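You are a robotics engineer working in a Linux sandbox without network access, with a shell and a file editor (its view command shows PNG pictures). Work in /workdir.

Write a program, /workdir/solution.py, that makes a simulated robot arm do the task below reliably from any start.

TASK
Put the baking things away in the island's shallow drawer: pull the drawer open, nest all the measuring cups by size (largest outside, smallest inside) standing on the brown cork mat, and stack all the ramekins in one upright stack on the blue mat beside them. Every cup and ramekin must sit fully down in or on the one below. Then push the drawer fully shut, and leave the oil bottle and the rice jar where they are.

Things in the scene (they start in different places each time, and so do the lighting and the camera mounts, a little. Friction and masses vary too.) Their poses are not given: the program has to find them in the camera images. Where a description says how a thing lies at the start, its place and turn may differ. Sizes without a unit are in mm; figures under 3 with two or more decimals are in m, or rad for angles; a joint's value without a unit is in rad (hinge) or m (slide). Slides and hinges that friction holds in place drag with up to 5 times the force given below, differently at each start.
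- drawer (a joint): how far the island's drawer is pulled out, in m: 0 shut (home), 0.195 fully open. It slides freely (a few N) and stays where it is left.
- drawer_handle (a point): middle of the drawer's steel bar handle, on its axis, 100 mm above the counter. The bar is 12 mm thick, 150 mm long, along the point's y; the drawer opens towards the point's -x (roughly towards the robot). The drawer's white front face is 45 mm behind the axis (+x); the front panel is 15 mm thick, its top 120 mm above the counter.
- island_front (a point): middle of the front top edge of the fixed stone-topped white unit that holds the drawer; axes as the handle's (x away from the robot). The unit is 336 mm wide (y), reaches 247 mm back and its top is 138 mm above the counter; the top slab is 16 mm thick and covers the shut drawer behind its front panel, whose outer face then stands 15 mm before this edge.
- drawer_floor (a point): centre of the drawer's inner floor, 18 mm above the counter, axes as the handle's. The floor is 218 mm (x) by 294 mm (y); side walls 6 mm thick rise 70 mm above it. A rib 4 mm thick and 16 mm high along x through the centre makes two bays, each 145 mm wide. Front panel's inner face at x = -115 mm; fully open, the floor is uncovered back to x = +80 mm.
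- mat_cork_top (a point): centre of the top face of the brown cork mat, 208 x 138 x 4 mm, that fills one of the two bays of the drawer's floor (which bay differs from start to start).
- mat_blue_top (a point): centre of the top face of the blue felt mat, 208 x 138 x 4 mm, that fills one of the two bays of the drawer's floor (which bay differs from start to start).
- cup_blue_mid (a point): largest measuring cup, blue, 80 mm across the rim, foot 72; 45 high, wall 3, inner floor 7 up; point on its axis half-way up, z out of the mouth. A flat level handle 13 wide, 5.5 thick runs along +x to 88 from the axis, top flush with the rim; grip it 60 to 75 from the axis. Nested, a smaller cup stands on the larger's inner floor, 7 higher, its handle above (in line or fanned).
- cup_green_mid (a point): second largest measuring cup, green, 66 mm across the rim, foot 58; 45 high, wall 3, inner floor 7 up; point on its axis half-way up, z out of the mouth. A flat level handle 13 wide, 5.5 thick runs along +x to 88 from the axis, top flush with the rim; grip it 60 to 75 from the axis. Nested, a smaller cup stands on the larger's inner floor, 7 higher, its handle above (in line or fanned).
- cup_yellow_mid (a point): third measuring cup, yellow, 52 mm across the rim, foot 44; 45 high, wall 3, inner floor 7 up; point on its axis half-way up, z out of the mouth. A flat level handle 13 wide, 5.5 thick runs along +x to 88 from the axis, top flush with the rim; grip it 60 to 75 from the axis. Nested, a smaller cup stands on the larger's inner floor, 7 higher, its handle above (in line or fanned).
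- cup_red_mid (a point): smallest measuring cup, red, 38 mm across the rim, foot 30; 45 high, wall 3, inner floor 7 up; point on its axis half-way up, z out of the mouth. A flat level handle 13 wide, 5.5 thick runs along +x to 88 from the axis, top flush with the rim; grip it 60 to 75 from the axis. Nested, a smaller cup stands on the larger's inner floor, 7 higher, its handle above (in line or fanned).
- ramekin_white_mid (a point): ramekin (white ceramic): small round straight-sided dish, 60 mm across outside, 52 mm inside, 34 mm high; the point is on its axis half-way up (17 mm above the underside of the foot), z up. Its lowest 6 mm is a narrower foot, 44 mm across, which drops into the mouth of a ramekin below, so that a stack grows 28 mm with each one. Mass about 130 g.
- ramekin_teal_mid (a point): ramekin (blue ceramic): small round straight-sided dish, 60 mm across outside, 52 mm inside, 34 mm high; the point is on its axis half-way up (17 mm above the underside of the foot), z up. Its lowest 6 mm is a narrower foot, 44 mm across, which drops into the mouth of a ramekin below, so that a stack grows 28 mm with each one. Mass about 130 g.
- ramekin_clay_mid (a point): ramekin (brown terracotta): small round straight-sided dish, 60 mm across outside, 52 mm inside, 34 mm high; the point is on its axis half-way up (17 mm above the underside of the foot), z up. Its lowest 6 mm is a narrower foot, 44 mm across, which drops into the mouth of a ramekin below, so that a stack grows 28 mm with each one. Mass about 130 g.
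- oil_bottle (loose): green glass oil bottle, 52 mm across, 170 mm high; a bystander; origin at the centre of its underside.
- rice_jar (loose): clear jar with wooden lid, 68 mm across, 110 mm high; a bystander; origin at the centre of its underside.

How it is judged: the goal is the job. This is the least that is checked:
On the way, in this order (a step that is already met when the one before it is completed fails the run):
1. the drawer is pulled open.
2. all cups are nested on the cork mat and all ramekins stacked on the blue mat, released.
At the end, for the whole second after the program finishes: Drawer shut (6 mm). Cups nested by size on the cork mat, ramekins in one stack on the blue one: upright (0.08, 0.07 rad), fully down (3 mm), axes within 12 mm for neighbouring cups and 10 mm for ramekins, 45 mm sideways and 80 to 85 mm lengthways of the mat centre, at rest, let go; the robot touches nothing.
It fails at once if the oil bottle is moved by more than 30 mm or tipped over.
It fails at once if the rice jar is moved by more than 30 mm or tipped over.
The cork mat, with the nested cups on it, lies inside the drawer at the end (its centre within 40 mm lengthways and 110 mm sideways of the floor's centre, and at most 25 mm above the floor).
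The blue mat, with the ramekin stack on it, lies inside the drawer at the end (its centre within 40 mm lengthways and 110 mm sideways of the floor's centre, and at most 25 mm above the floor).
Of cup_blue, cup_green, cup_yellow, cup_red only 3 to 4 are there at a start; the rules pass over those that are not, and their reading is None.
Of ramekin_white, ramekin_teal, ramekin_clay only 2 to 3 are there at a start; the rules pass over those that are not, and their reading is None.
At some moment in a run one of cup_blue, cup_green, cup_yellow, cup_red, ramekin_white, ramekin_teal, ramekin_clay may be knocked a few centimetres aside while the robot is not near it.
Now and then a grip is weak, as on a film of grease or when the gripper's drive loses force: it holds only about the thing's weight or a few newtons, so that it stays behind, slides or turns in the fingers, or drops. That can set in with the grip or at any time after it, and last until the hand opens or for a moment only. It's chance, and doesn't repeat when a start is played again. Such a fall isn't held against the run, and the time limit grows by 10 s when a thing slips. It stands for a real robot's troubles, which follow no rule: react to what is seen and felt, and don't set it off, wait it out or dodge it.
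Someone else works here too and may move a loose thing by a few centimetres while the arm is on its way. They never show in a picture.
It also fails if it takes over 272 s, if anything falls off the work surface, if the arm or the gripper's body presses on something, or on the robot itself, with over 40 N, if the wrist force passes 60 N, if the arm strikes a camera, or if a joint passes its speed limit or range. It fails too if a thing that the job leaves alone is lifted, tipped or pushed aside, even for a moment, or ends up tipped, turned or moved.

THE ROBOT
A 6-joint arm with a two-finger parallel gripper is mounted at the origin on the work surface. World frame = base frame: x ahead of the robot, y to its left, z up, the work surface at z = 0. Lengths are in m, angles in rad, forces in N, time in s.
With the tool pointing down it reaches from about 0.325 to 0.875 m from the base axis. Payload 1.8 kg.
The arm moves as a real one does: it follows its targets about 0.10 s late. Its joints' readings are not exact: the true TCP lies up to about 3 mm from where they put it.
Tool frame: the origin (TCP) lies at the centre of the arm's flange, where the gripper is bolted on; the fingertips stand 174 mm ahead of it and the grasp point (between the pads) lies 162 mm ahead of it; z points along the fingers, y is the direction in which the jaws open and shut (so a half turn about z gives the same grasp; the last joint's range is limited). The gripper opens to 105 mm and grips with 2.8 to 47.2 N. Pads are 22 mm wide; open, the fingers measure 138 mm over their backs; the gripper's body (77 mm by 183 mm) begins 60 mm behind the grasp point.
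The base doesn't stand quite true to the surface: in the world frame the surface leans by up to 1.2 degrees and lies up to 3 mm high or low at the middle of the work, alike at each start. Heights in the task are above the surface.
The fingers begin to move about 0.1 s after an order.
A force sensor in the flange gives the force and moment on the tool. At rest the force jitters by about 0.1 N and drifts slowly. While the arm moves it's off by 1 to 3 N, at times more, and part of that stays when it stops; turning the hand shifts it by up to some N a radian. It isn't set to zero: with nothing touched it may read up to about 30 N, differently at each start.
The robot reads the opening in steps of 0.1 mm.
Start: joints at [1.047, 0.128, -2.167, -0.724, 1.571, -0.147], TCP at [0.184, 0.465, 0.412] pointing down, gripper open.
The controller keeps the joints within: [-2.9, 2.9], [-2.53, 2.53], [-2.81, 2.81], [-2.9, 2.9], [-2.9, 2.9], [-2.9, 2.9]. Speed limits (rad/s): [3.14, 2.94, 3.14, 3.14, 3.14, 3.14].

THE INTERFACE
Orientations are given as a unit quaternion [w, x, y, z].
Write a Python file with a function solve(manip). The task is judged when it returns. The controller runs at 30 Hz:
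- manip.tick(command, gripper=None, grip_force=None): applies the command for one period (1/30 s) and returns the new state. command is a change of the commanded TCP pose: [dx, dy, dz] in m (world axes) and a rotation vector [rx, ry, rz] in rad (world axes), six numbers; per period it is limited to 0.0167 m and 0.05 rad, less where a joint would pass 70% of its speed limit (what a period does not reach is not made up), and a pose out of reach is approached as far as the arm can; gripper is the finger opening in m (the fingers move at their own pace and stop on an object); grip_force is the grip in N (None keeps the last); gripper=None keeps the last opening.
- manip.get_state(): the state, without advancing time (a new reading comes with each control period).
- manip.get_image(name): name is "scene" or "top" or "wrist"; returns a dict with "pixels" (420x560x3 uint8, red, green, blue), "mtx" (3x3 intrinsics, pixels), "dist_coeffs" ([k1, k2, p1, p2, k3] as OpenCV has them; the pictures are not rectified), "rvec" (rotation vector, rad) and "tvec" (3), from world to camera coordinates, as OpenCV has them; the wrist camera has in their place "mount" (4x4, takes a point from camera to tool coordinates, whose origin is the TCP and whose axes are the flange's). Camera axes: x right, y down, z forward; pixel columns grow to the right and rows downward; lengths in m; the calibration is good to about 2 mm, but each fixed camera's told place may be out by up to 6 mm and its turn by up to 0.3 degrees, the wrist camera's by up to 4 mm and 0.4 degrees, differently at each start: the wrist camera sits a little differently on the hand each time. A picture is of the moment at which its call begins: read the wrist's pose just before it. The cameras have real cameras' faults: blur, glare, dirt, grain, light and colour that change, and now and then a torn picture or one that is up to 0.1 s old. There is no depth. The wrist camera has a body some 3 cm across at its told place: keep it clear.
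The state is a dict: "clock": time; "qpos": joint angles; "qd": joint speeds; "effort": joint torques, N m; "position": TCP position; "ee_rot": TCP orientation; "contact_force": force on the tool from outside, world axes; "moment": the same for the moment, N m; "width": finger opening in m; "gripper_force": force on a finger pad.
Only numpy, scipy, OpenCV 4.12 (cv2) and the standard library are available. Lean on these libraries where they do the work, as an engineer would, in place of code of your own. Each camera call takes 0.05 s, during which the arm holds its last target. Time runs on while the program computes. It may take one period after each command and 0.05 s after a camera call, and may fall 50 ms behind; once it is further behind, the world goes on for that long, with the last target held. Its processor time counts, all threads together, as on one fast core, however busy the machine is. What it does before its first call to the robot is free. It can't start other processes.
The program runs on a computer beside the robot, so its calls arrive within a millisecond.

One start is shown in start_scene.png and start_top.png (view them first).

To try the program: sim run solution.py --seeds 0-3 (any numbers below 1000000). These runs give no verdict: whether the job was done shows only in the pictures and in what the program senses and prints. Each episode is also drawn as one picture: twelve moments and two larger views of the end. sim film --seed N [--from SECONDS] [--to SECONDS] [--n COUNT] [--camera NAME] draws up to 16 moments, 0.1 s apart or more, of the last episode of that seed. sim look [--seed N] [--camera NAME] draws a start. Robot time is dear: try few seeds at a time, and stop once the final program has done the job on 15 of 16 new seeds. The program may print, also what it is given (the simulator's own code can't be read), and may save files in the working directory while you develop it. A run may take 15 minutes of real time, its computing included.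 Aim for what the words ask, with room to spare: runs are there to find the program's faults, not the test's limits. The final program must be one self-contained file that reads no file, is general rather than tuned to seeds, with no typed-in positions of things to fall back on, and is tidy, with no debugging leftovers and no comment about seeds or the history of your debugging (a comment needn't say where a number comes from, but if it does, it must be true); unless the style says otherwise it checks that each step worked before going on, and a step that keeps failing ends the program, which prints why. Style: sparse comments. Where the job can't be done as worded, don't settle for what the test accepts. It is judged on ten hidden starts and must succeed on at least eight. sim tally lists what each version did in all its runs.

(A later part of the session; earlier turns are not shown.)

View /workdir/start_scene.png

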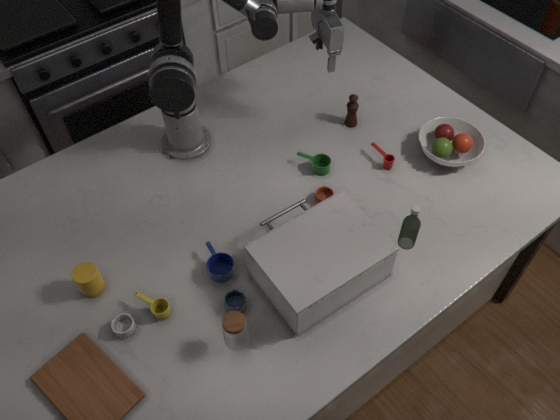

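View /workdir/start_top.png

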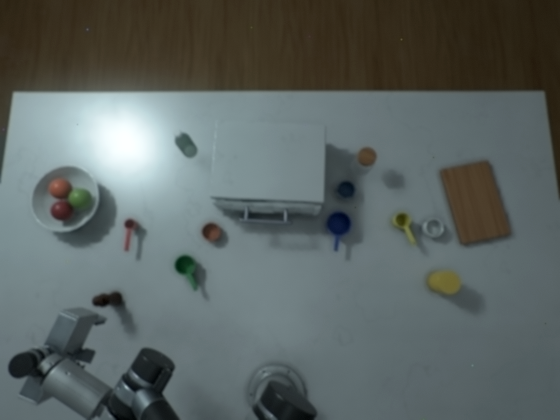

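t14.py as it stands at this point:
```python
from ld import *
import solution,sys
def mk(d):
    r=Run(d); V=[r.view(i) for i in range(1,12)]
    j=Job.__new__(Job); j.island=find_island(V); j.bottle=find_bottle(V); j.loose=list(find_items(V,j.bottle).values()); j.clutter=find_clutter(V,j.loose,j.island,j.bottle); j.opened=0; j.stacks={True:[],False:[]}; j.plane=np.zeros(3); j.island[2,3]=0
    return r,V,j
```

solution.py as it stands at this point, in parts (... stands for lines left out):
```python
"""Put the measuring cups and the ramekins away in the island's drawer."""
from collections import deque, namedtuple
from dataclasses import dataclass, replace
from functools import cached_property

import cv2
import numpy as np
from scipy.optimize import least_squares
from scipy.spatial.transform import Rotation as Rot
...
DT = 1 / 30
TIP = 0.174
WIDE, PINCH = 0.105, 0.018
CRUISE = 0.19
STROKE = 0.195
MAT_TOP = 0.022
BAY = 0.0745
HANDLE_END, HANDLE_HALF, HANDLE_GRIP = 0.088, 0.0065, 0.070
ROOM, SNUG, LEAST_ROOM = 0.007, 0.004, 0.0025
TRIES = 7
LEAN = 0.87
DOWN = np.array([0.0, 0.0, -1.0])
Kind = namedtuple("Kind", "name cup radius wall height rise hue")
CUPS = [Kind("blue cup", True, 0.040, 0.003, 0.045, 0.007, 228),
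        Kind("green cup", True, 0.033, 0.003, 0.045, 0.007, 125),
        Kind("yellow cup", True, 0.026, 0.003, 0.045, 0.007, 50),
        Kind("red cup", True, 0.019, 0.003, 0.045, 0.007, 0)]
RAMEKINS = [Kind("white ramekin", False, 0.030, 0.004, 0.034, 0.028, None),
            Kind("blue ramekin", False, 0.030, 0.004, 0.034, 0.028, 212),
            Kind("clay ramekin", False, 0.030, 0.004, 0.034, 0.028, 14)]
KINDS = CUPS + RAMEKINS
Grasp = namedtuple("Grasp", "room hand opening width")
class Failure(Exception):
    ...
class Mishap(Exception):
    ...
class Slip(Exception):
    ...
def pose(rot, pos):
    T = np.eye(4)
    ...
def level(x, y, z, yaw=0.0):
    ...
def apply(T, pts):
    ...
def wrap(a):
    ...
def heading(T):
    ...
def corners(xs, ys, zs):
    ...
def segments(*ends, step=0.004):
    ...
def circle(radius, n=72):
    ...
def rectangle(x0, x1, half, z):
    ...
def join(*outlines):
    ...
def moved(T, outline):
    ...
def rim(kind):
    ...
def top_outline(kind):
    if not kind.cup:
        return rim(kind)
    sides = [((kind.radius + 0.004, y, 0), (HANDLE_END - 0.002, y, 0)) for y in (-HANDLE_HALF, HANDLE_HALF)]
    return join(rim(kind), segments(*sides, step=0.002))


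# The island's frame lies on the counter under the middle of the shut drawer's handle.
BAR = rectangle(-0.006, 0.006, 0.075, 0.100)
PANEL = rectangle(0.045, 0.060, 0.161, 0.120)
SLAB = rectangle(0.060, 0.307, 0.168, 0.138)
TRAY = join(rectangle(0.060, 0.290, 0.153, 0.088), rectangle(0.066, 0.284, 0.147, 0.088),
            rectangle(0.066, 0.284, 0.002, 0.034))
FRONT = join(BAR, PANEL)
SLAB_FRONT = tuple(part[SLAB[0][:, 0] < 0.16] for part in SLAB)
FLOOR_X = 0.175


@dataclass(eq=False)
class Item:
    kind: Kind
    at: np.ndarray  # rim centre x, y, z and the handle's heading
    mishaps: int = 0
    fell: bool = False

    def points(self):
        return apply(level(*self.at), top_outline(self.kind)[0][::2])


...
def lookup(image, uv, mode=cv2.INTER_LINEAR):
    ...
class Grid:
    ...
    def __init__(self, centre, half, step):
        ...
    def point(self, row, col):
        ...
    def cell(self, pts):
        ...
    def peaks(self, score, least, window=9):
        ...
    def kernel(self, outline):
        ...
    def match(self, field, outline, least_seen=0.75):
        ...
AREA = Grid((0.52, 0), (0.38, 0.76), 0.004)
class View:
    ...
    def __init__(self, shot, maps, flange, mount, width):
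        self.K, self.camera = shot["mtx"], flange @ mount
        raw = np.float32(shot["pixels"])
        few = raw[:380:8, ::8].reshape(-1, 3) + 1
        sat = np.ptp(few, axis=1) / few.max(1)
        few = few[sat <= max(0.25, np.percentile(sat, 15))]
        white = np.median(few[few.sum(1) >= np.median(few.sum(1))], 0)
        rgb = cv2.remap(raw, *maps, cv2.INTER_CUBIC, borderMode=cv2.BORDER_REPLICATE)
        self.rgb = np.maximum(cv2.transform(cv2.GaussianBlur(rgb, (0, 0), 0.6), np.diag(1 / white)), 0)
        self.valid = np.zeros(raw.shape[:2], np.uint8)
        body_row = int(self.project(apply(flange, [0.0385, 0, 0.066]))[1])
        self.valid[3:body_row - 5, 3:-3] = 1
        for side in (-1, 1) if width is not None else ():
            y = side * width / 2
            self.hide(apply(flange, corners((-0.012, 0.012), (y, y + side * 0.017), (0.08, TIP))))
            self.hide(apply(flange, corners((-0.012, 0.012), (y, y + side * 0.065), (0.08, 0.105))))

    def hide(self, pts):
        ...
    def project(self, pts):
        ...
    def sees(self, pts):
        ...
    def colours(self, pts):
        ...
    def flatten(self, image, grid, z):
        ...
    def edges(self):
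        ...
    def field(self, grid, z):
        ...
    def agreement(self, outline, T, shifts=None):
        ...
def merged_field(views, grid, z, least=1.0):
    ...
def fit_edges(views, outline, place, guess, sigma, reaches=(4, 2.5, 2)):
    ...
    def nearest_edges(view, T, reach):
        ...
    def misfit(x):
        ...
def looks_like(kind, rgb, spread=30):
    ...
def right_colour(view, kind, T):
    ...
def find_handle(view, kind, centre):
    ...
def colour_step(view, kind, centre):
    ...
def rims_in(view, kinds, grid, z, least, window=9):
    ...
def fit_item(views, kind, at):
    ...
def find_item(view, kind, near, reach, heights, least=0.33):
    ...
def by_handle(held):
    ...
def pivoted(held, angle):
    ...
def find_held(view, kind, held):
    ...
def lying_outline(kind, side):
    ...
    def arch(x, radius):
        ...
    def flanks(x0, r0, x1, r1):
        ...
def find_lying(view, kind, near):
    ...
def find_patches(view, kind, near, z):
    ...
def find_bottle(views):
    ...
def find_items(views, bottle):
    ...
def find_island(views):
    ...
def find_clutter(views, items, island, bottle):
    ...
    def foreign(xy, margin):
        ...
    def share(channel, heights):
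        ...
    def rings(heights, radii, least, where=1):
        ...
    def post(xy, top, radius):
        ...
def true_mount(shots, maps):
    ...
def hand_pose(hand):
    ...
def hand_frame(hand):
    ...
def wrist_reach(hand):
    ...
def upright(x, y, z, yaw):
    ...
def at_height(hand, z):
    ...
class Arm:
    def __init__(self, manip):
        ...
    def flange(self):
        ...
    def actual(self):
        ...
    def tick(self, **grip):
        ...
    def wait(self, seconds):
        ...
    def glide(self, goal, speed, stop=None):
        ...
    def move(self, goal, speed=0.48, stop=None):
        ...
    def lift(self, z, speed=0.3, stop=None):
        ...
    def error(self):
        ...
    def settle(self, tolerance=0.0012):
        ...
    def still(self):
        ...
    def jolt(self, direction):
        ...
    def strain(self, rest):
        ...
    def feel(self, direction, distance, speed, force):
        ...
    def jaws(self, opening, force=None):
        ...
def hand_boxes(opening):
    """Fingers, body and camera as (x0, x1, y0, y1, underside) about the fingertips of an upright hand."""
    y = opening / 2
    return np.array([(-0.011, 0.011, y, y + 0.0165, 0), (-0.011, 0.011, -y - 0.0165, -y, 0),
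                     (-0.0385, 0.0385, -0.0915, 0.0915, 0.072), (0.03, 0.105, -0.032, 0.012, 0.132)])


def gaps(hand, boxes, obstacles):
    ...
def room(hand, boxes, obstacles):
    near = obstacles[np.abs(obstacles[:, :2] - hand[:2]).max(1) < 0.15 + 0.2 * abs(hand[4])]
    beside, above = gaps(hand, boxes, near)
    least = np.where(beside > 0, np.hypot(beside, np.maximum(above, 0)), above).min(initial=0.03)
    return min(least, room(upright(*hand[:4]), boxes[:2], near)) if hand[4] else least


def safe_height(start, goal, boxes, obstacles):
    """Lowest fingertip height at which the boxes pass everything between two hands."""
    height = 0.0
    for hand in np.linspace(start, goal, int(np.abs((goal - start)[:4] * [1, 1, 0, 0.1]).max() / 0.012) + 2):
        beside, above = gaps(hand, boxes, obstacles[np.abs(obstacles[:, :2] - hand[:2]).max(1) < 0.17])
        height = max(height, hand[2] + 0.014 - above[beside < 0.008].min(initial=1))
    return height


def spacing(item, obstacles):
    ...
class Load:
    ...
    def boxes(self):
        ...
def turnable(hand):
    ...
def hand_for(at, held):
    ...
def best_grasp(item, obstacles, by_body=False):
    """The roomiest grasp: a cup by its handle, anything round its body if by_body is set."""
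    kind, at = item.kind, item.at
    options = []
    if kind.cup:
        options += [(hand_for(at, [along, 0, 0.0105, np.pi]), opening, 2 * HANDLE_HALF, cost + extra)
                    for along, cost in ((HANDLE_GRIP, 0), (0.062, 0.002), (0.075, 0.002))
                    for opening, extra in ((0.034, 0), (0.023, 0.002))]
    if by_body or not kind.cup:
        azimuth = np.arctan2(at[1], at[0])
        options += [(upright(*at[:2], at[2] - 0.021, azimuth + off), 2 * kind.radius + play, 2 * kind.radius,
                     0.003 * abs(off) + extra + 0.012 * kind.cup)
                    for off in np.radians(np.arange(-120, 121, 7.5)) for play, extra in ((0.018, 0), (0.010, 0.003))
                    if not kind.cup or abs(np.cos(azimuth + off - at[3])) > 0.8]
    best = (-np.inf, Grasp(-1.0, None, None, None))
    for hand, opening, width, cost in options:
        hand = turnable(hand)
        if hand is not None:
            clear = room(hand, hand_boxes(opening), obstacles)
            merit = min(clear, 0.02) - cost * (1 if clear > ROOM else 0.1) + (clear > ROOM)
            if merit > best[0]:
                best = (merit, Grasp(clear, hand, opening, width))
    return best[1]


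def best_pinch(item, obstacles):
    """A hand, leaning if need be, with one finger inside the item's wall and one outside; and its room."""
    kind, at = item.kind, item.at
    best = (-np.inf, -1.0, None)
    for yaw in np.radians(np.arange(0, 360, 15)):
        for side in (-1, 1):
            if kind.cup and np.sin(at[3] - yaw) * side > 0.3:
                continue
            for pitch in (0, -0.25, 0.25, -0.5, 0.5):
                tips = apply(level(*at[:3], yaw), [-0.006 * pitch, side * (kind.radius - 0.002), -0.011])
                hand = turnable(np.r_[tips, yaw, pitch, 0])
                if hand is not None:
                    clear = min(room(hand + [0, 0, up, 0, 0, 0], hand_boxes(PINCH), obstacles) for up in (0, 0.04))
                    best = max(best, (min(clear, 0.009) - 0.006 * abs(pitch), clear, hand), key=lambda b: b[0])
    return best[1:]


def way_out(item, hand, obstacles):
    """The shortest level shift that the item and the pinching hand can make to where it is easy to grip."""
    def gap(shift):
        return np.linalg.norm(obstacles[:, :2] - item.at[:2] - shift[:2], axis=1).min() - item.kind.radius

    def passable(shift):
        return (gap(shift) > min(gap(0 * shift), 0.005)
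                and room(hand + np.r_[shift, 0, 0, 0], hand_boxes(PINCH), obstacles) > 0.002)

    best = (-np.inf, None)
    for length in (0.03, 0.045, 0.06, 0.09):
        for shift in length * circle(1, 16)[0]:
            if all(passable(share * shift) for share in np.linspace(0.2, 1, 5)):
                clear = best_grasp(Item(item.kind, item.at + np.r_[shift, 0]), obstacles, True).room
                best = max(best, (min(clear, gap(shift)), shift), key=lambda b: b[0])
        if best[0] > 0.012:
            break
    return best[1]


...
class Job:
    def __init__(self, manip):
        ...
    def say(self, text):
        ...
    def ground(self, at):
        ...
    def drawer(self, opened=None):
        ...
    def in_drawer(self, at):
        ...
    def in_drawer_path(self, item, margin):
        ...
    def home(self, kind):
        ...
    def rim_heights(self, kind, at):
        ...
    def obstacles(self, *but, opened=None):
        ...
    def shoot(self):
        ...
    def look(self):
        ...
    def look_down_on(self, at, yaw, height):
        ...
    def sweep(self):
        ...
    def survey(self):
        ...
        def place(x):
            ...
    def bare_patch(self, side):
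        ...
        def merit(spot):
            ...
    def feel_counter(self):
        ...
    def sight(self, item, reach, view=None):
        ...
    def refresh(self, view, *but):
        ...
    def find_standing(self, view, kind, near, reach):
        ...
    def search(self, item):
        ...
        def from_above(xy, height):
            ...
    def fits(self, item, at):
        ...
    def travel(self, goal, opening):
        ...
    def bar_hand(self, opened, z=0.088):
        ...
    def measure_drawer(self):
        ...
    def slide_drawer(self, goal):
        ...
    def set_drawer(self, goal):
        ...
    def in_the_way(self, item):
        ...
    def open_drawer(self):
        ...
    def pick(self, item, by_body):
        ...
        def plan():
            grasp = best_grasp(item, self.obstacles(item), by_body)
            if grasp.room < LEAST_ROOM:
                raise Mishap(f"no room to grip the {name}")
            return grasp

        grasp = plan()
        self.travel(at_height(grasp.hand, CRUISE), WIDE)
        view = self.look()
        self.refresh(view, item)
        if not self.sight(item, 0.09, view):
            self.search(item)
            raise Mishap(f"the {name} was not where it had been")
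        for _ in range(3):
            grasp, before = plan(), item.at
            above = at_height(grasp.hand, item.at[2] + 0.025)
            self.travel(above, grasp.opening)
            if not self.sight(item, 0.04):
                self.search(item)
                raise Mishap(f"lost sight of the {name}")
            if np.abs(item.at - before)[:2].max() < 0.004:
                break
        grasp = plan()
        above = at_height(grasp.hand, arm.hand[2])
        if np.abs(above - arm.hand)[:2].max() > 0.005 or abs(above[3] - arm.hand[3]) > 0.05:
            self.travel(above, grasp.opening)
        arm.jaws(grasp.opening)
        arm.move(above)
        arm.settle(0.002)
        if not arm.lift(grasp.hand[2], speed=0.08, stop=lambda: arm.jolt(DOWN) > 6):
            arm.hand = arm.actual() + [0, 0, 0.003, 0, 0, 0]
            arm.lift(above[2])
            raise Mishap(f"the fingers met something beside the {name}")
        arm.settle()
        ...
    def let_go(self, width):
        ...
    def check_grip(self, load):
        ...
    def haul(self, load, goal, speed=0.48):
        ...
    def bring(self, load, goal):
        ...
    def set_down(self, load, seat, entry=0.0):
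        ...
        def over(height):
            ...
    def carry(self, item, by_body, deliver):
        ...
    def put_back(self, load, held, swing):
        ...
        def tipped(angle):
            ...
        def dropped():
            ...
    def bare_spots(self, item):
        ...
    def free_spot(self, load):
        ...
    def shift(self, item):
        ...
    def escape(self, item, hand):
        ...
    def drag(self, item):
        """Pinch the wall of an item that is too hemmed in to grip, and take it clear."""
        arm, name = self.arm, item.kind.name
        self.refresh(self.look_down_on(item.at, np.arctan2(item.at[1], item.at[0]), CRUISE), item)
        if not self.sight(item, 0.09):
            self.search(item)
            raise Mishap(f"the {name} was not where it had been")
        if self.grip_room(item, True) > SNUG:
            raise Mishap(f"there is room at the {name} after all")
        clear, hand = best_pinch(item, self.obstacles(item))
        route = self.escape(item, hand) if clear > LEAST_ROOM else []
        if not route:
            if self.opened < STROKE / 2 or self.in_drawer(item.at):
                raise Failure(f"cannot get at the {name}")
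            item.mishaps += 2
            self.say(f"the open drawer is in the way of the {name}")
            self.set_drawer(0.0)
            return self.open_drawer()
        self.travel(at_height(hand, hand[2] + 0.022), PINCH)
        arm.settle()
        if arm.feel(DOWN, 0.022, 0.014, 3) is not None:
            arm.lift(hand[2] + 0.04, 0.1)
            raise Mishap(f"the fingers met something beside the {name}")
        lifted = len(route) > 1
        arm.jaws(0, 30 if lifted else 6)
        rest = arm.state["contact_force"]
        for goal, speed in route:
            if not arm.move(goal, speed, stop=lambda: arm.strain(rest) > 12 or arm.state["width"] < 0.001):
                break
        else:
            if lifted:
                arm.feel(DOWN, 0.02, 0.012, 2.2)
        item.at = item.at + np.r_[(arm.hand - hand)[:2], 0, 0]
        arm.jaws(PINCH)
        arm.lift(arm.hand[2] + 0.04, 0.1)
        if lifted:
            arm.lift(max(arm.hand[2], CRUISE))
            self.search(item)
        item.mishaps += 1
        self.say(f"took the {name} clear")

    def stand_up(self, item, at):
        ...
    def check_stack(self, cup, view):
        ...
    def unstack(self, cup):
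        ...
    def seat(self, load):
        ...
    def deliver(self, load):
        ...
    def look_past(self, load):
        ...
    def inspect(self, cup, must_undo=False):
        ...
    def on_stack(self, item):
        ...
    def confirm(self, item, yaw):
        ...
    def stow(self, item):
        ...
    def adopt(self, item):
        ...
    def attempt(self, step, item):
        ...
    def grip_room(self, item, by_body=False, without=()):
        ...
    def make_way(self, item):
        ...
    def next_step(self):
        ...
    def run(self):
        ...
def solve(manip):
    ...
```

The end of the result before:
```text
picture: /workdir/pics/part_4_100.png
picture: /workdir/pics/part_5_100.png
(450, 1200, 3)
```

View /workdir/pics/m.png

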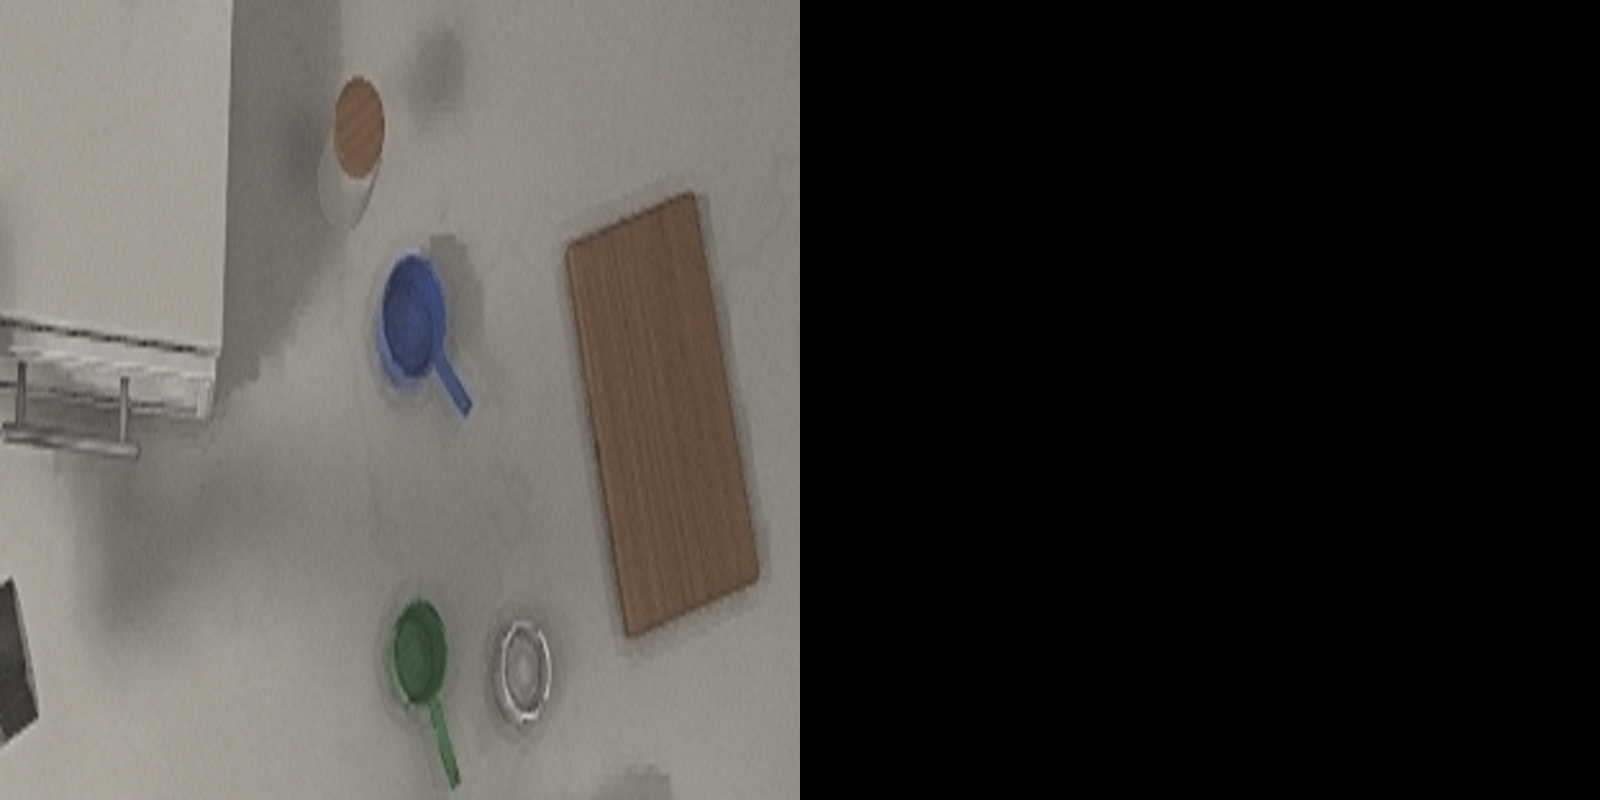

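```bash
cd /workdir && cat > e.py <<'X'
exec(open('ed.py').read())
between('''    beside, above = gaps(hand, boxes, near)
    least =''','''def safe_height''','''    if hand[4]:  # a leaning hand can meet a column below its top
        near = np.vstack([near - [0, 0, down] for down in np.arange(0, 0.1, 0.016)])
    beside, above = gaps(hand, boxes, near)
    return np.where(beside > 0, np.hypot(beside, np.maximum(above, 0)), above).min(initial=0.03)


''')
between('''def best_pinch(''','''def way_out''','''def best_pinch(item, obstacles):
    """A hand, leaning if need be, with one finger inside the item's wall and one outside; and its room."""
    kind, at = item.kind, item.at
    best = (-np.inf, -1.0, None)
    for yaw, side, pitch in product(np.radians(np.arange(0, 360, 15)), (-1, 1), (0, -0.25, 0.25, -0.5, 0.5)):
        tips = apply(level(*at[:3], yaw), [-0.006 * pitch, side * (kind.radius - 0.002), -0.011])
        hand = turnable(np.r_[tips, yaw, pitch, 0])
        if hand is not None and not (kind.cup and np.sin(at[3] - yaw) * side > 0.3):
            clear = min(room(hand + [0, 0, up, 0, 0, 0], hand_boxes(PINCH), obstacles) for up in (0, 0.04))
            merit = min(clear, 0.015) - 0.006 * abs(pitch) - item.aversion(hand)
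            best = max(best, (merit + (clear > LEAST_ROOM), clear, hand), key=lambda b: b[0])
    return best[1:]


''')
rep('''            merit = min(clear, 0.02) - cost * (1 if clear > ROOM else 0.1) + (clear > ROOM)
''','''            merit = min(clear, 0.02) - cost * (1 if clear > ROOM else 0.1) - item.aversion(hand)
            merit += int(clear > ROOM) + int(clear > SNUG)
''')
rep('''    fell: bool = False
''','''    fell: bool = False
    blocked: list = field(default_factory=list)  # hands that met something on their way to the item

    def aversion(self, hand):
        return 0.02 * sum(np.abs((hand - other) * [1, 1, 1, 0.03, 0.06, 0]).max() < 0.012 for other in self.blocked)
''')
rep("from dataclasses import dataclass, replace\nfrom functools import cached_property\n","from dataclasses import dataclass, field, replace\nfrom functools import cached_property\nfrom itertools import product\n")
rep('''            arm.lift(above[2])
            raise Mishap(f"the fingers met something beside the {name}")''','''            arm.lift(above[2])
            item.blocked.append(grasp.hand)
            raise Mishap(f"the hand met something beside the {name}")''')
rep('''            arm.lift(hand[2] + 0.04, 0.1)
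            raise Mishap(f"the fingers met something beside the {name}")''','''            arm.lift(hand[2] + 0.04, 0.1)
            item.blocked.append(hand)
            raise Mishap(f"the hand met something beside the {name}")''')
rep("from dataclasses import dataclass, field, replace","from dataclasses import dataclass, replace")
rep("    blocked: list = field(default_factory=list)  #","    blocked: tuple = ()  #")
rep("item.blocked.append(grasp.hand)","item.blocked += (grasp.hand,)")
rep("item.blocked.append(hand)","item.blocked += (hand,)")
save()
X
python3 e.py; python3 -m pyflakes solution.py;  python3 - <<'X'
from t14 import *
import time
r,V,j=mk('d/r24168605'); np.set_printoptions(precision=4)
j.island=r.o['island']; j.plane=r.o['plane']
it=[i for i in j.loose if i.kind.name.startswith('clay')][0]; j.loose=[i for i in j.loose if not i.kind.name.startswith('red')]
print(room(np.array([0.6293,0.2592,0.0234,2.3562,0.25,0]),hand_boxes(PINCH),j.obstacles(it)))
for p in ([.0142,.1672],[.014,.12],[.014,.09],[.014,.0],[.014,-.12],[.02,-.18],[.06,.2],[.1,-.2],[-.005,.12],[-.02,-.1]):
  it.at=np.r_[apply(j.island,[*p,.034]),0]; it.blocked=(); ob=j.obstacles(it); print(p,best_grasp(it,ob,True).room)
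  for k in range(2):
    t=time.time(); c,h=best_pinch(it,ob); print('   ',round(c,4),h,round(time.time()-t,2),way_out(it,h,ob)); it.blocked+=(h,)
X
```

```text
0.008059637040303682
[0.0142, 0.1672] -0.035255655964884086
    0.0207 [ 0.6114  0.2684  0.0232  0.     -0.5     0.    ] 0.53 [-0.0212  0.0212  0.    ]
    0.0219 [0.5857 0.2238 0.0232 2.0944 0.5    0.    ] 0.62 [-0.0212  0.0212  0.    ]
[0.014, 0.12] -0.05338146861613523
    0.0018 [0.6193 0.2163 0.0233 2.618  0.5    0.    ] 0.55 [-0.0554  0.023   0.    ]
    0.0018 [ 0.6193  0.2163  0.0233 -0.5236 -0.5     0.    ] 0.59 [-0.0554  0.023   0.    ]
[0.014, 0.09] -0.05338518276437608
    -0.0045 [ 0.6157  0.1865  0.0234 -0.5236 -0.5     0.    ] 0.66 [-0.0831  0.0344  0.    ]
    -0.0073 [ 0.6078  0.1904  0.0234 -0.2618 -0.25    0.    ] 0.71 None
[0.014, 0.0] -0.08688060612556422
    -0.0432 [ 0.6025  0.0986  0.0236 -0.5236  0.      0.    ] 0.75 None
    -0.0434 [0.5958 0.0474 0.0236 0.2618 0.     0.    ] 0.64 None
[0.014, -0.12] -0.05309176505334824
    0.0025 [ 0.5845 -0.071   0.0238  0.2618 -0.5     0.    ] 0.58 [-0.09  0.    0.  ]
    -0.0001 [ 0.563  -0.019   0.0238  0.5236 -0.5     0.    ] 0.64 [-0.09  0.    0.  ]
[0.02, -0.18] -0.03514140991647777
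    0.0246 [ 0.5763 -0.1331  0.0239  0.     -0.5     0.    ] 0.5 [-0.0212 -0.0212  0.    ]
    0.0205 [ 0.5899 -0.1278  0.0239  0.5236 -0.5     0.    ] 0.54 [-0.0212 -0.0212  0.    ]
[0.06, 0.2] -0.05321256798886935
    0.0114 [0.635  0.251  0.0234 2.0944 0.5    0.    ] 0.6 [-0.0416  0.0172  0.    ]
    0.0114 [ 0.635   0.251   0.0234 -1.0472 -0.5     0.    ] 0.61 [-0.0416  0.0172  0.    ]
[0.1, -0.2] -0.05305162268914988
    0.0207 [ 0.6223 -0.1313  0.0244  1.5708 -0.5     0.    ] 0.6 [-0.   -0.03  0.  ]
    0.0207 [ 0.6223 -0.1313  0.0244 -1.5708  0.5     0.    ] 0.95 [-0.   -0.03  0.  ]
[-0.005, 0.12] -0.03521058790199057
    0.0157 [0.6004 0.2185 0.0232 2.618  0.5    0.    ] 0.85 [-0.0212  0.0212  0.    ]
    0.0157 [ 0.6004  0.2185  0.0232 -0.5236 -0.5     0.    ] 0.91 [-0.0212  0.0212  0.    ]
[-0.02, -0.1] -0.015083538615798475
    0.0152 [ 0.546  -0.0489  0.0236  0.     -0.5     0.    ] 0.67 [-0.045  0.     0.   ]
    0.0145 [ 0.5316  0.0049  0.0236  0.5236 -0.5     0.    ] 0.69 [-0.045  0.     0.   ]
```

```bash
cd /workdir && python3 - <<'X'
from t14 import *
r=Run('d/r24168605'); L=r.L; F=L[:,14:17]
from scipy.ndimage import median_filter
d=np.linalg.norm(F-median_filter(F,(91,1)),axis=1); print(F[0],np.linalg.norm(F[0]))
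for i in np.nonzero(d>5)[0]: print(round(L[i,0],2),round(d[i],1),L[i,1:4]*1000)
X
sim film --seed 100 --from 48.3 --to 48.6 --n 2 --camera scene;  python3 - <<'X'
import cv2,glob,os,numpy as np
fs=sorted(glob.glob('/workdir/pics/part_*_100.png'),key=os.path.getmtime)
a=cv2.imread('/workdir/pics/part_4_100.png'); b=cv2.imread(fs[-1])
cv2.imwrite('/workdir/pics/m.png',np.hstack([cv2.resize(a[150:310,130:290],(800,800),interpolation=cv2.INTER_CUBIC),cv2.resize(b[110:270,310:470],(800,800),interpolation=cv2.INTER_CUBIC)]))
X
```

View /workdir/pics/m.png

```text
[ 14.8 -17.9  -8.4] 24.73119413914667
22.33 16.4 [ 520.  -260.    -0.9]
22.37 34.2 [ 520. -260.    2.]
22.4 34.0 [ 520. -260.    2.]
22.43 33.5 [ 520. -260.    2.]
22.47 33.6 [ 520.  -260.     2.2]
22.5 33.8 [ 520.  -260.     2.4]
22.53 33.6 [ 520.  -260.     2.6]
22.57 33.6 [ 520.  -260.     2.8]
22.6 33.7 [ 520. -260.    3.]
22.63 33.6 [ 520.  -260.     3.2]
22.67 30.7 [ 520.  -260.     3.4]
27.17 8.3 [693.6  61.8 137.1]
27.2 14.7 [693.6  61.8 140.1]
27.23 12.3 [693.6  61.8 140.1]
27.27 15.2 [693.6  61.8 140.1]
27.3 13.6 [693.6  61.8 140.3]
27.33 13.8 [693.6  61.8 140.5]
27.37 14.0 [693.6  61.8 140.7]
27.4 13.8 [693.6  61.8 140.9]
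27.43 13.6 [693.6  61.8 141.1]
27.47 13.7 [693.6  61.8 141.3]
27.5 13.4 [693.6  61.8 141.5]
27.53 13.7 [693.6  61.8 141.7]
27.57 13.8 [693.6  61.8 141.9]
27.6 14.2 [693.6  61.8 142.1]
27.63 13.7 [693.6  61.8 142.3]
27.67 13.7 [693.6  61.8 142.5]
27.7 13.4 [693.6  61.8 142.7]
27.73 13.8 [693.6  61.8 142.9]
27.77 13.4 [693.6  61.8 143.1]
27.8 13.9 [693.6  61.8 143.3]
27.83 13.9 [693.6  61.8 144.4]
27.87 5.0 [693.6  61.8 147.1]
32.2 9.9 [520.  340.   -2.4]
32.23 27.5 [520.  340.    0.6]
32.27 28.7 [520.  340.    0.6]
32.3 27.9 [520.  340.    0.6]
32.33 27.5 [520.  340.    0.8]
32.37 27.9 [520. 340.   1.]
32.4 27.5 [520.  340.    1.2]
32.43 27.7 [520.  340.    1.4]
32.47 27.8 [520.  340.    1.6]
32.5 27.4 [520.  340.    1.8]
32.53 27.6 [520. 340.   2.]
32.57 27.3 [520.  340.    2.2]
32.6 22.9 [520.  340.    2.4]
48.5 5.0 [629.3 259.2  28.4]
48.53 6.1 [629.3 259.2  28. ]
48.57 6.9 [629.3 259.2  27.5]
48.6 7.7 [629.3 259.2  31.6]
48.63 7.4 [629.3 259.2  31.6]
48.67 7.0 [629.3 259.2  31.6]
48.7 6.8 [629.3 259.2  31.7]
48.73 6.6 [629.3 259.2  32. ]
48.77 6.6 [629.3 259.2  32.8]
48.8 6.7 [629.3 259.2  34.1]
48.83 6.8 [629.3 259.2  35.9]
58.19 5.2 [629.2 259.4  28. ]
58.22 5.9 [629.2 259.4  27.5]
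58.26 7.3 [629.2 259.4  31.5]
58.29 6.9 [629.2 259.4  31.5]
58.32 6.9 [629.2 259.4  31.5]
58.36 6.6 [629.2 259.4  31.6]
58.39 6.1 [629.2 259.4  31.9]
58.42 6.0 [629.2 259.4  32.7]
58.46 6.4 [629.2 259.4  34. ]
58.49 6.2 [629.2 259.4  35.8]
picture: /workdir/pics/part_6_100.png
```

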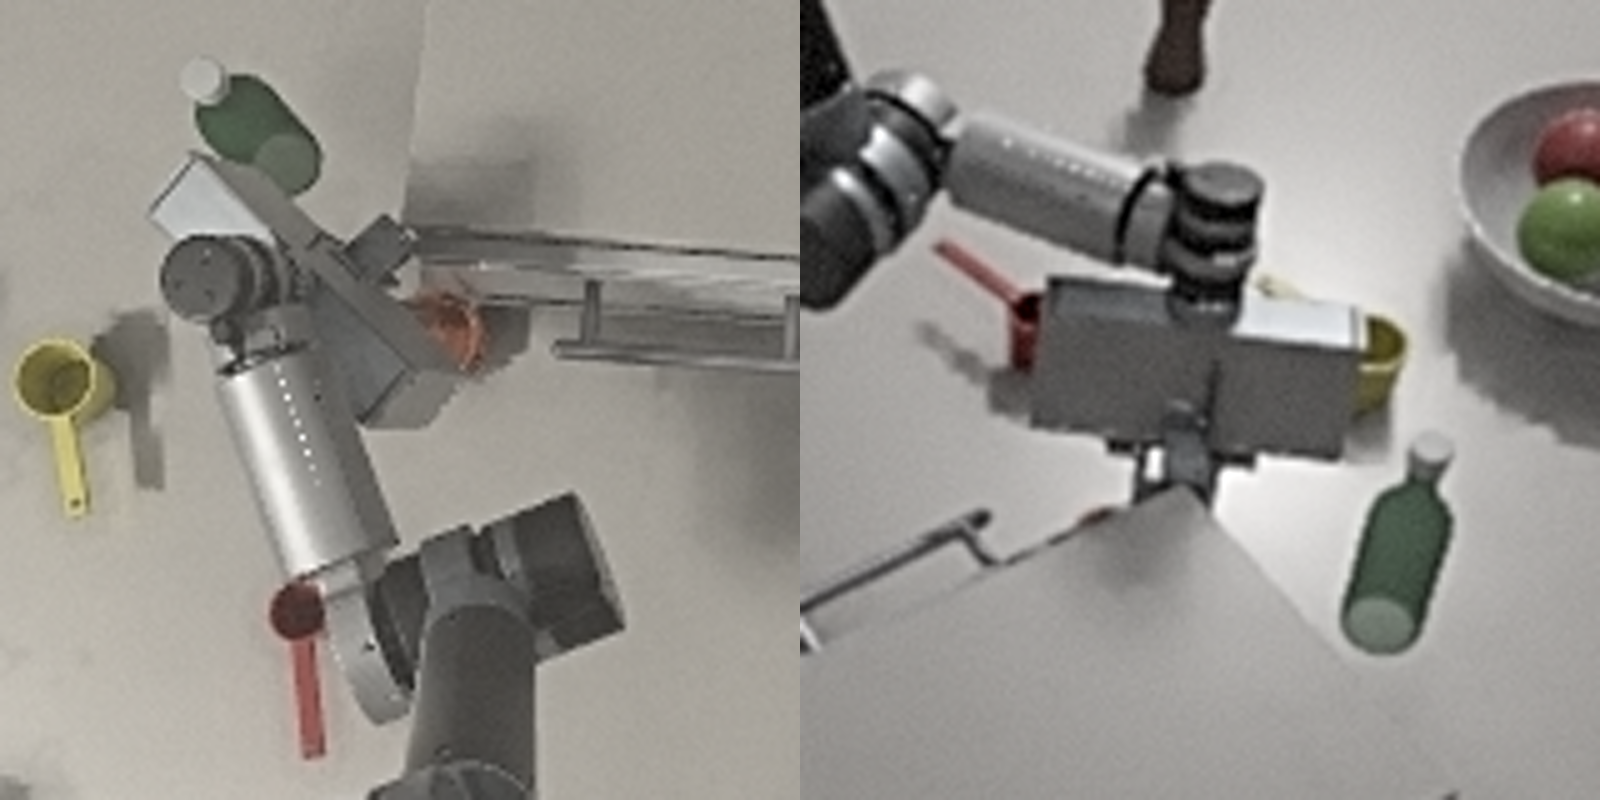

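```bash
cd /workdir && cat solution.py > g.py && cat >> g.py <<'X'

import pickle
def solve(manip):
    arm=Arm(manip); out=[]
    sc=manip.get_image('scene'); R=cv2.Rodrigues(np.array(sc['rvec'],float))[0]; c=-R.T@np.ravel(sc['tvec']); print(c)
    t=manip.get_image('top'); R=cv2.Rodrigues(np.array(t['rvec'],float))[0]; print(-R.T@np.ravel(t['tvec']))
    p=c[:2]/np.hypot(*c[:2])*.72; az=np.arctan2(*(c[:2]-p)[::-1])
    arm.move([.5,.1,.4,0,0,0],.3)
    for h in ([*p,.42,az+np.pi/2,0,0],[*p,.42,az+np.pi/2,0,.45],[*p,.42,az+np.pi/2,0,-.45],[*p,.42,az,0,0]):
        arm.move(np.array(h),.25); arm.settle(); arm.wait(.3)
        out.append((arm.flange(),manip.get_image('scene'),manip.get_image('top')))
    pickle.dump(out,open('g.pkl','wb'))
X
sim run g.py --seeds 100 | cut -c1-200; python3 - <<'X'
import pickle,cv2,numpy as np
from solution import *
ims=[]
for T,*S in pickle.load(open('/workdir/g.pkl','rb')):
    s=S[0]; pr=lambda P: cv2.projectPoints(apply(T,np.array(P,float)),np.array(s['rvec']),np.array(s['tvec']),s['mtx'],np.array(s['dist_coeffs']))[0][:,0]
    c=pr([[0,0,.08]])[0]; k=800/(np.linalg.norm(pr([[.1,0,.08]])[0]-c)+np.linalg.norm(pr([[0,.1,.08]])[0]-c))/2.2
    A=np.array([[k,0,400-k*c[0]],[0,k,400-k*c[1]]]); im=cv2.warpAffine(s['pixels'][...,::-1].copy(),A,(800,800),flags=cv2.INTER_CUBIC)
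    for x in np.arange(-.08,.101,.02):
        for z in (0,.02,.04,.06,.08,.102,.12,.174):
            u=pr([[x,0,z]])[0]*k+A[:,2]; cv2.circle(im,tuple(np.int32(u)),3,(0,0,255) if abs(x)<1e-6 or z==.102 else (0,255,0),-1)
    ims.append(im)
cv2.imwrite('/workdir/pics/m.png',np.vstack([np.hstack(ims[:2]),np.hstack(ims[2:])]))
X
```

View /workdir/pics/m.png

```text
seed 100: ran (31.3 s)
  peaks (forces smoothed over 0.04 s; joint_speed as a share of its limit): {'wrist_N': 1.8, 'joint_speed': 0.7}; upsets: ['ramekin_clay knocked at 7.9 s']
  printed:
    [ 1.30879775 -0.53050932  1.33574441]
    [ 0.33568064 -0.02419548  1.24080042]
seed 100 drawn, picture: /workdir/pics/film_68_100.png
1 run
```

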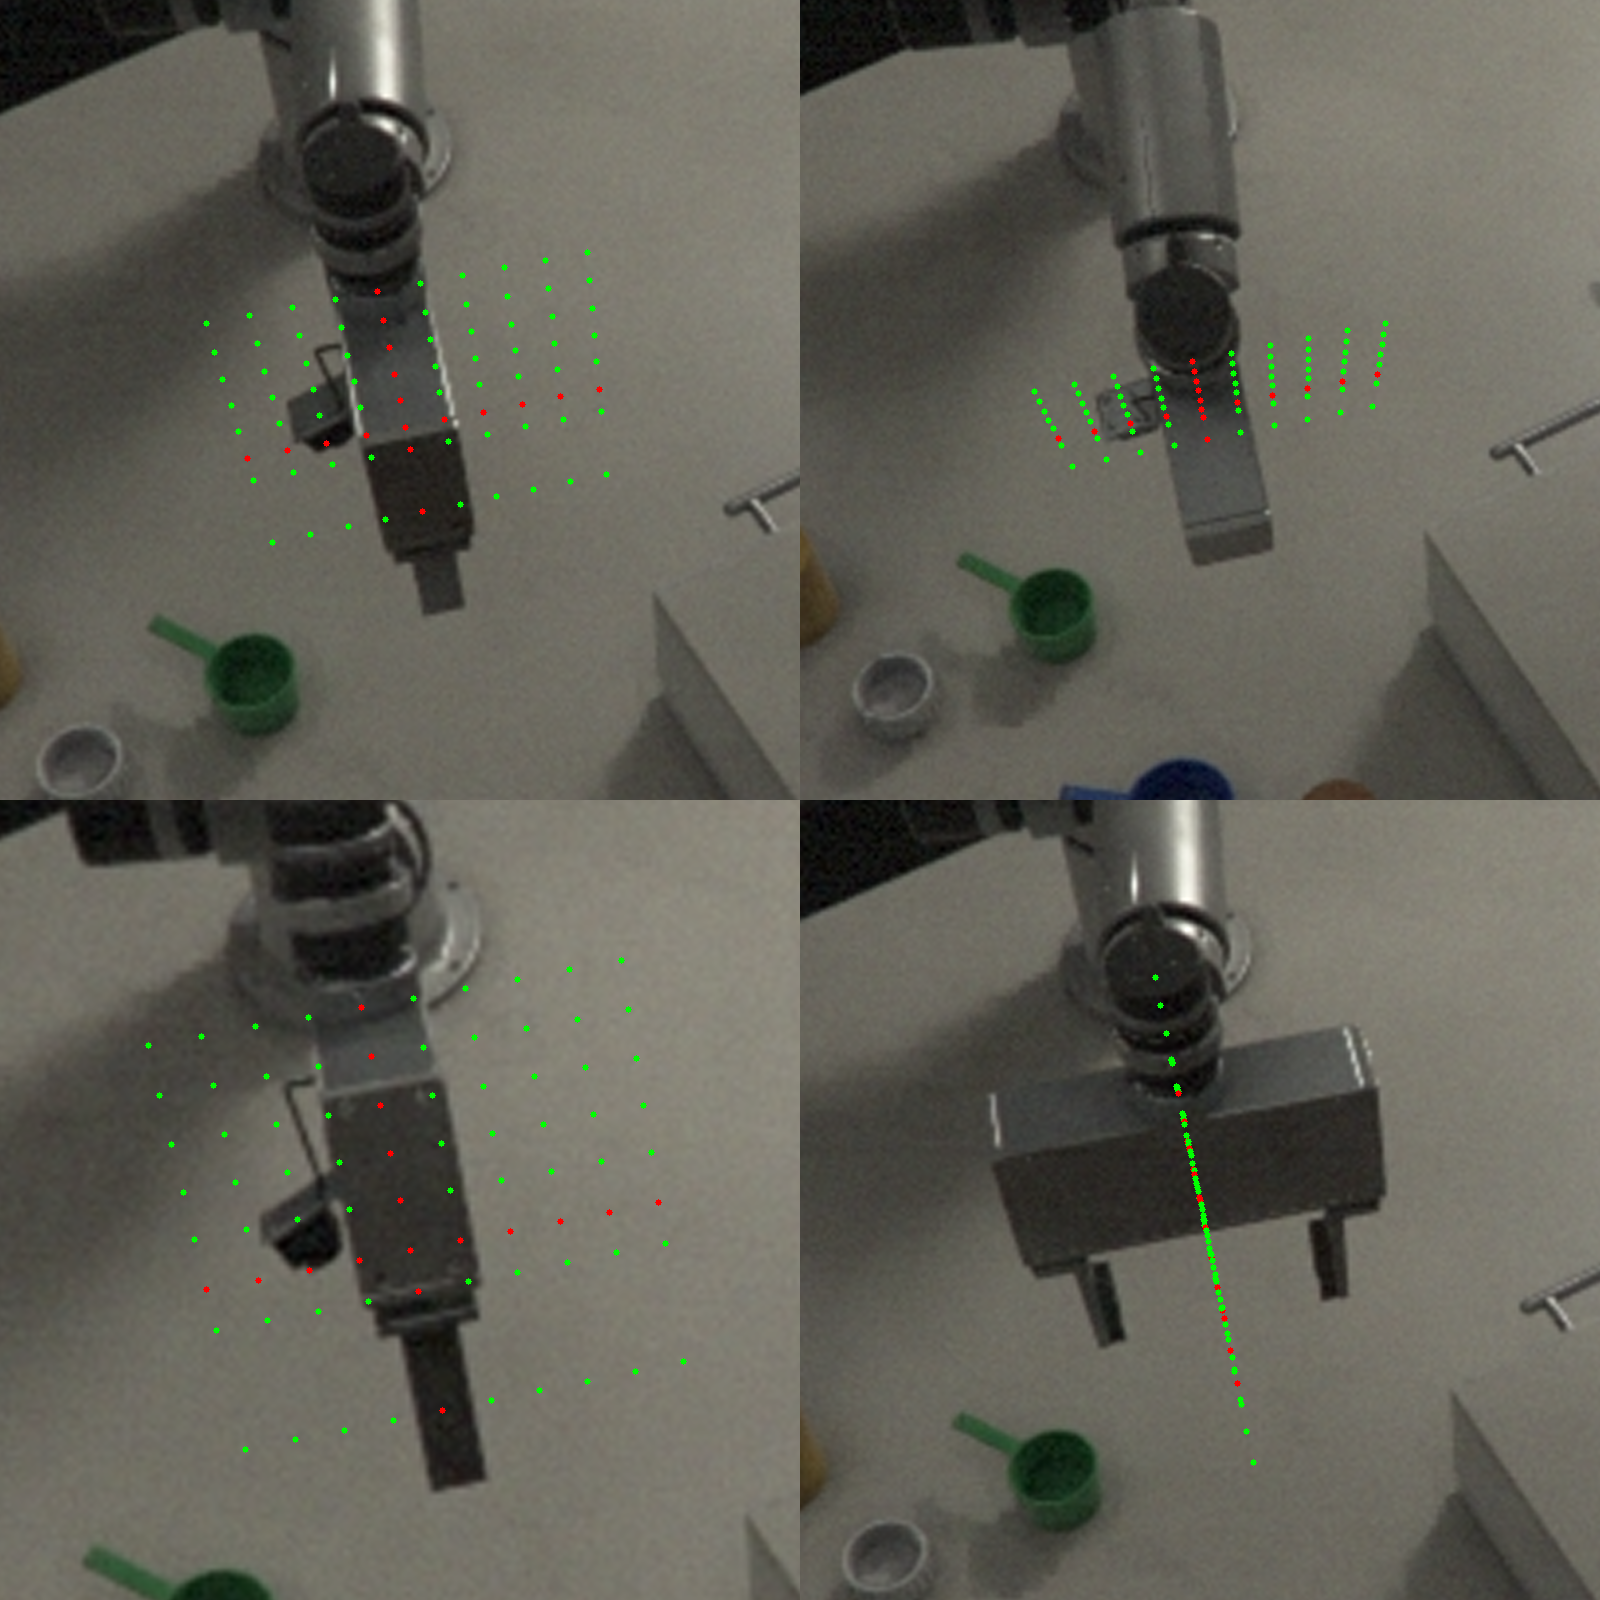

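```bash
cd /workdir && cat > e.py <<'X'
exec(open('ed.py').read())
rep('''    """Fingers, body and camera as (x0, x1, y0, y1, underside) about the fingertips of an upright hand."""''',
'''    """Fingers, body, the block on its back and the camera as (x0, x1, y0, y1, underside) about the fingertips."""''')
rep('''                     (-0.0385, 0.0385, -0.0915, 0.0915, 0.072), (0.03, 0.105, -0.032, 0.012, 0.132)])''',
'''                     (-0.025, 0.025, -0.0915, 0.0915, 0.072), (-0.058, -0.02, -0.02, 0.02, 0.072),
                     (0.02, 0.105, -0.032, 0.012, 0.132)])''')
rep("apply(flange, [0.0385, 0, 0.066])","apply(flange, [0.022, 0, 0.082])")
save()
X
python3 e.py; python3 - <<'X'
from t14 import *
import time
r,V,j=mk('d/r24168605'); np.set_printoptions(precision=4)
v=r.view(20); F=fl(r.o['shots'][20][0]); print(v.project(apply(F,[[0.0385,0,.066],[.022,0,.082]])))
for d in ('d/r23043589','d/r23043726','d/r23043686','d/r23043893','d/r22453633'):
    q=Run(d); v=q.view(20); F=fl(q.o['shots'][20][0]); g=v.rgb.mean(2)[360:,200:360].mean(1); print(v.project(apply(F,[[0.0385,0,.066],[.022,0,.082]]))[:,1], 360+np.diff(g).argmin())
j.island=r.o['island']; j.plane=r.o['plane']
it=[i for i in j.loose if i.kind.name.startswith('clay')][0]; j.loose=[i for i in j.loose if not i.kind.name.startswith('red')]
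print(room(np.array([0.6293,0.2592,0.034,2.3562,0.25,0]),hand_boxes(PINCH),j.obstacles(it)))
for p in ([.0142,.1672],[.014,.12],[.014,.09],[.014,-.12],[.02,-.18],[.06,.2],[.1,-.2],[-.005,.12],[-.02,-.1]):
    it.at=np.r_[apply(j.island,[*p,.034]),0]; it.blocked=(); ob=j.obstacles(it)
    t=time.time(); c,h=best_pinch(it,ob); print(p,round(best_grasp(it,ob,True).room,4),round(c,4),h,round(time.time()-t,2),way_out(it,h,ob))
X
```

```text
[[222.7881 399.2708]
 [238.6414 398.7568]]
[367.4914 375.0298] 394
[364.3852 372.9559] 392
[391.0058 392.7213] 414
[393.8081 394.7492] 417
[393.7885 394.6891] 416
-0.005149177542552924
[0.0142, 0.1672] 0.0051 0.016 [ 0.6099  0.2684  0.0232  0.     -0.25    0.    ] 0.81 [-0.0212  0.0212  0.    ]
[0.014, 0.12] -0.0353 0.0018 [ 0.6193  0.2163  0.0233 -0.5236 -0.5     0.    ] 0.76 [-0.0424  0.0424  0.    ]
[0.014, 0.09] -0.0353 -0.0045 [ 0.6157  0.1865  0.0234 -0.5236 -0.5     0.    ] 0.93 [-0.0831  0.0344  0.    ]
[0.014, -0.12] -0.035 0.0031 [ 0.5845 -0.071   0.0238  0.2618 -0.5     0.    ] 0.84 [-0.0424 -0.0424  0.    ]
[0.02, -0.18] 0.0067 0.0197 [ 0.5748 -0.1331  0.0239  0.     -0.25    0.    ] 0.74 [-0.0212 -0.0212  0.    ]
[0.06, 0.2] 0.0068 0.0113 [ 0.6343  0.2523  0.0234 -1.0472 -0.25    0.    ] 0.89 [-0.0277  0.0115  0.    ]
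[0.1, -0.2] 0.0038 0.0185 [ 0.6778 -0.1401  0.0244  1.309  -0.25    0.    ] 0.87 [-0.0424 -0.0424  0.    ]
[-0.005, 0.12] -0.0151 0.0153 [0.5661 0.1739 0.0232 2.3562 0.5    0.    ] 0.89 [-0.0212  0.0212  0.    ]
[-0.02, -0.1] -0.0151 0.0152 [ 0.5303  0.0041  0.0236  0.5236 -0.25    0.    ] 0.79 [-0.0277  0.0115  0.    ]
```

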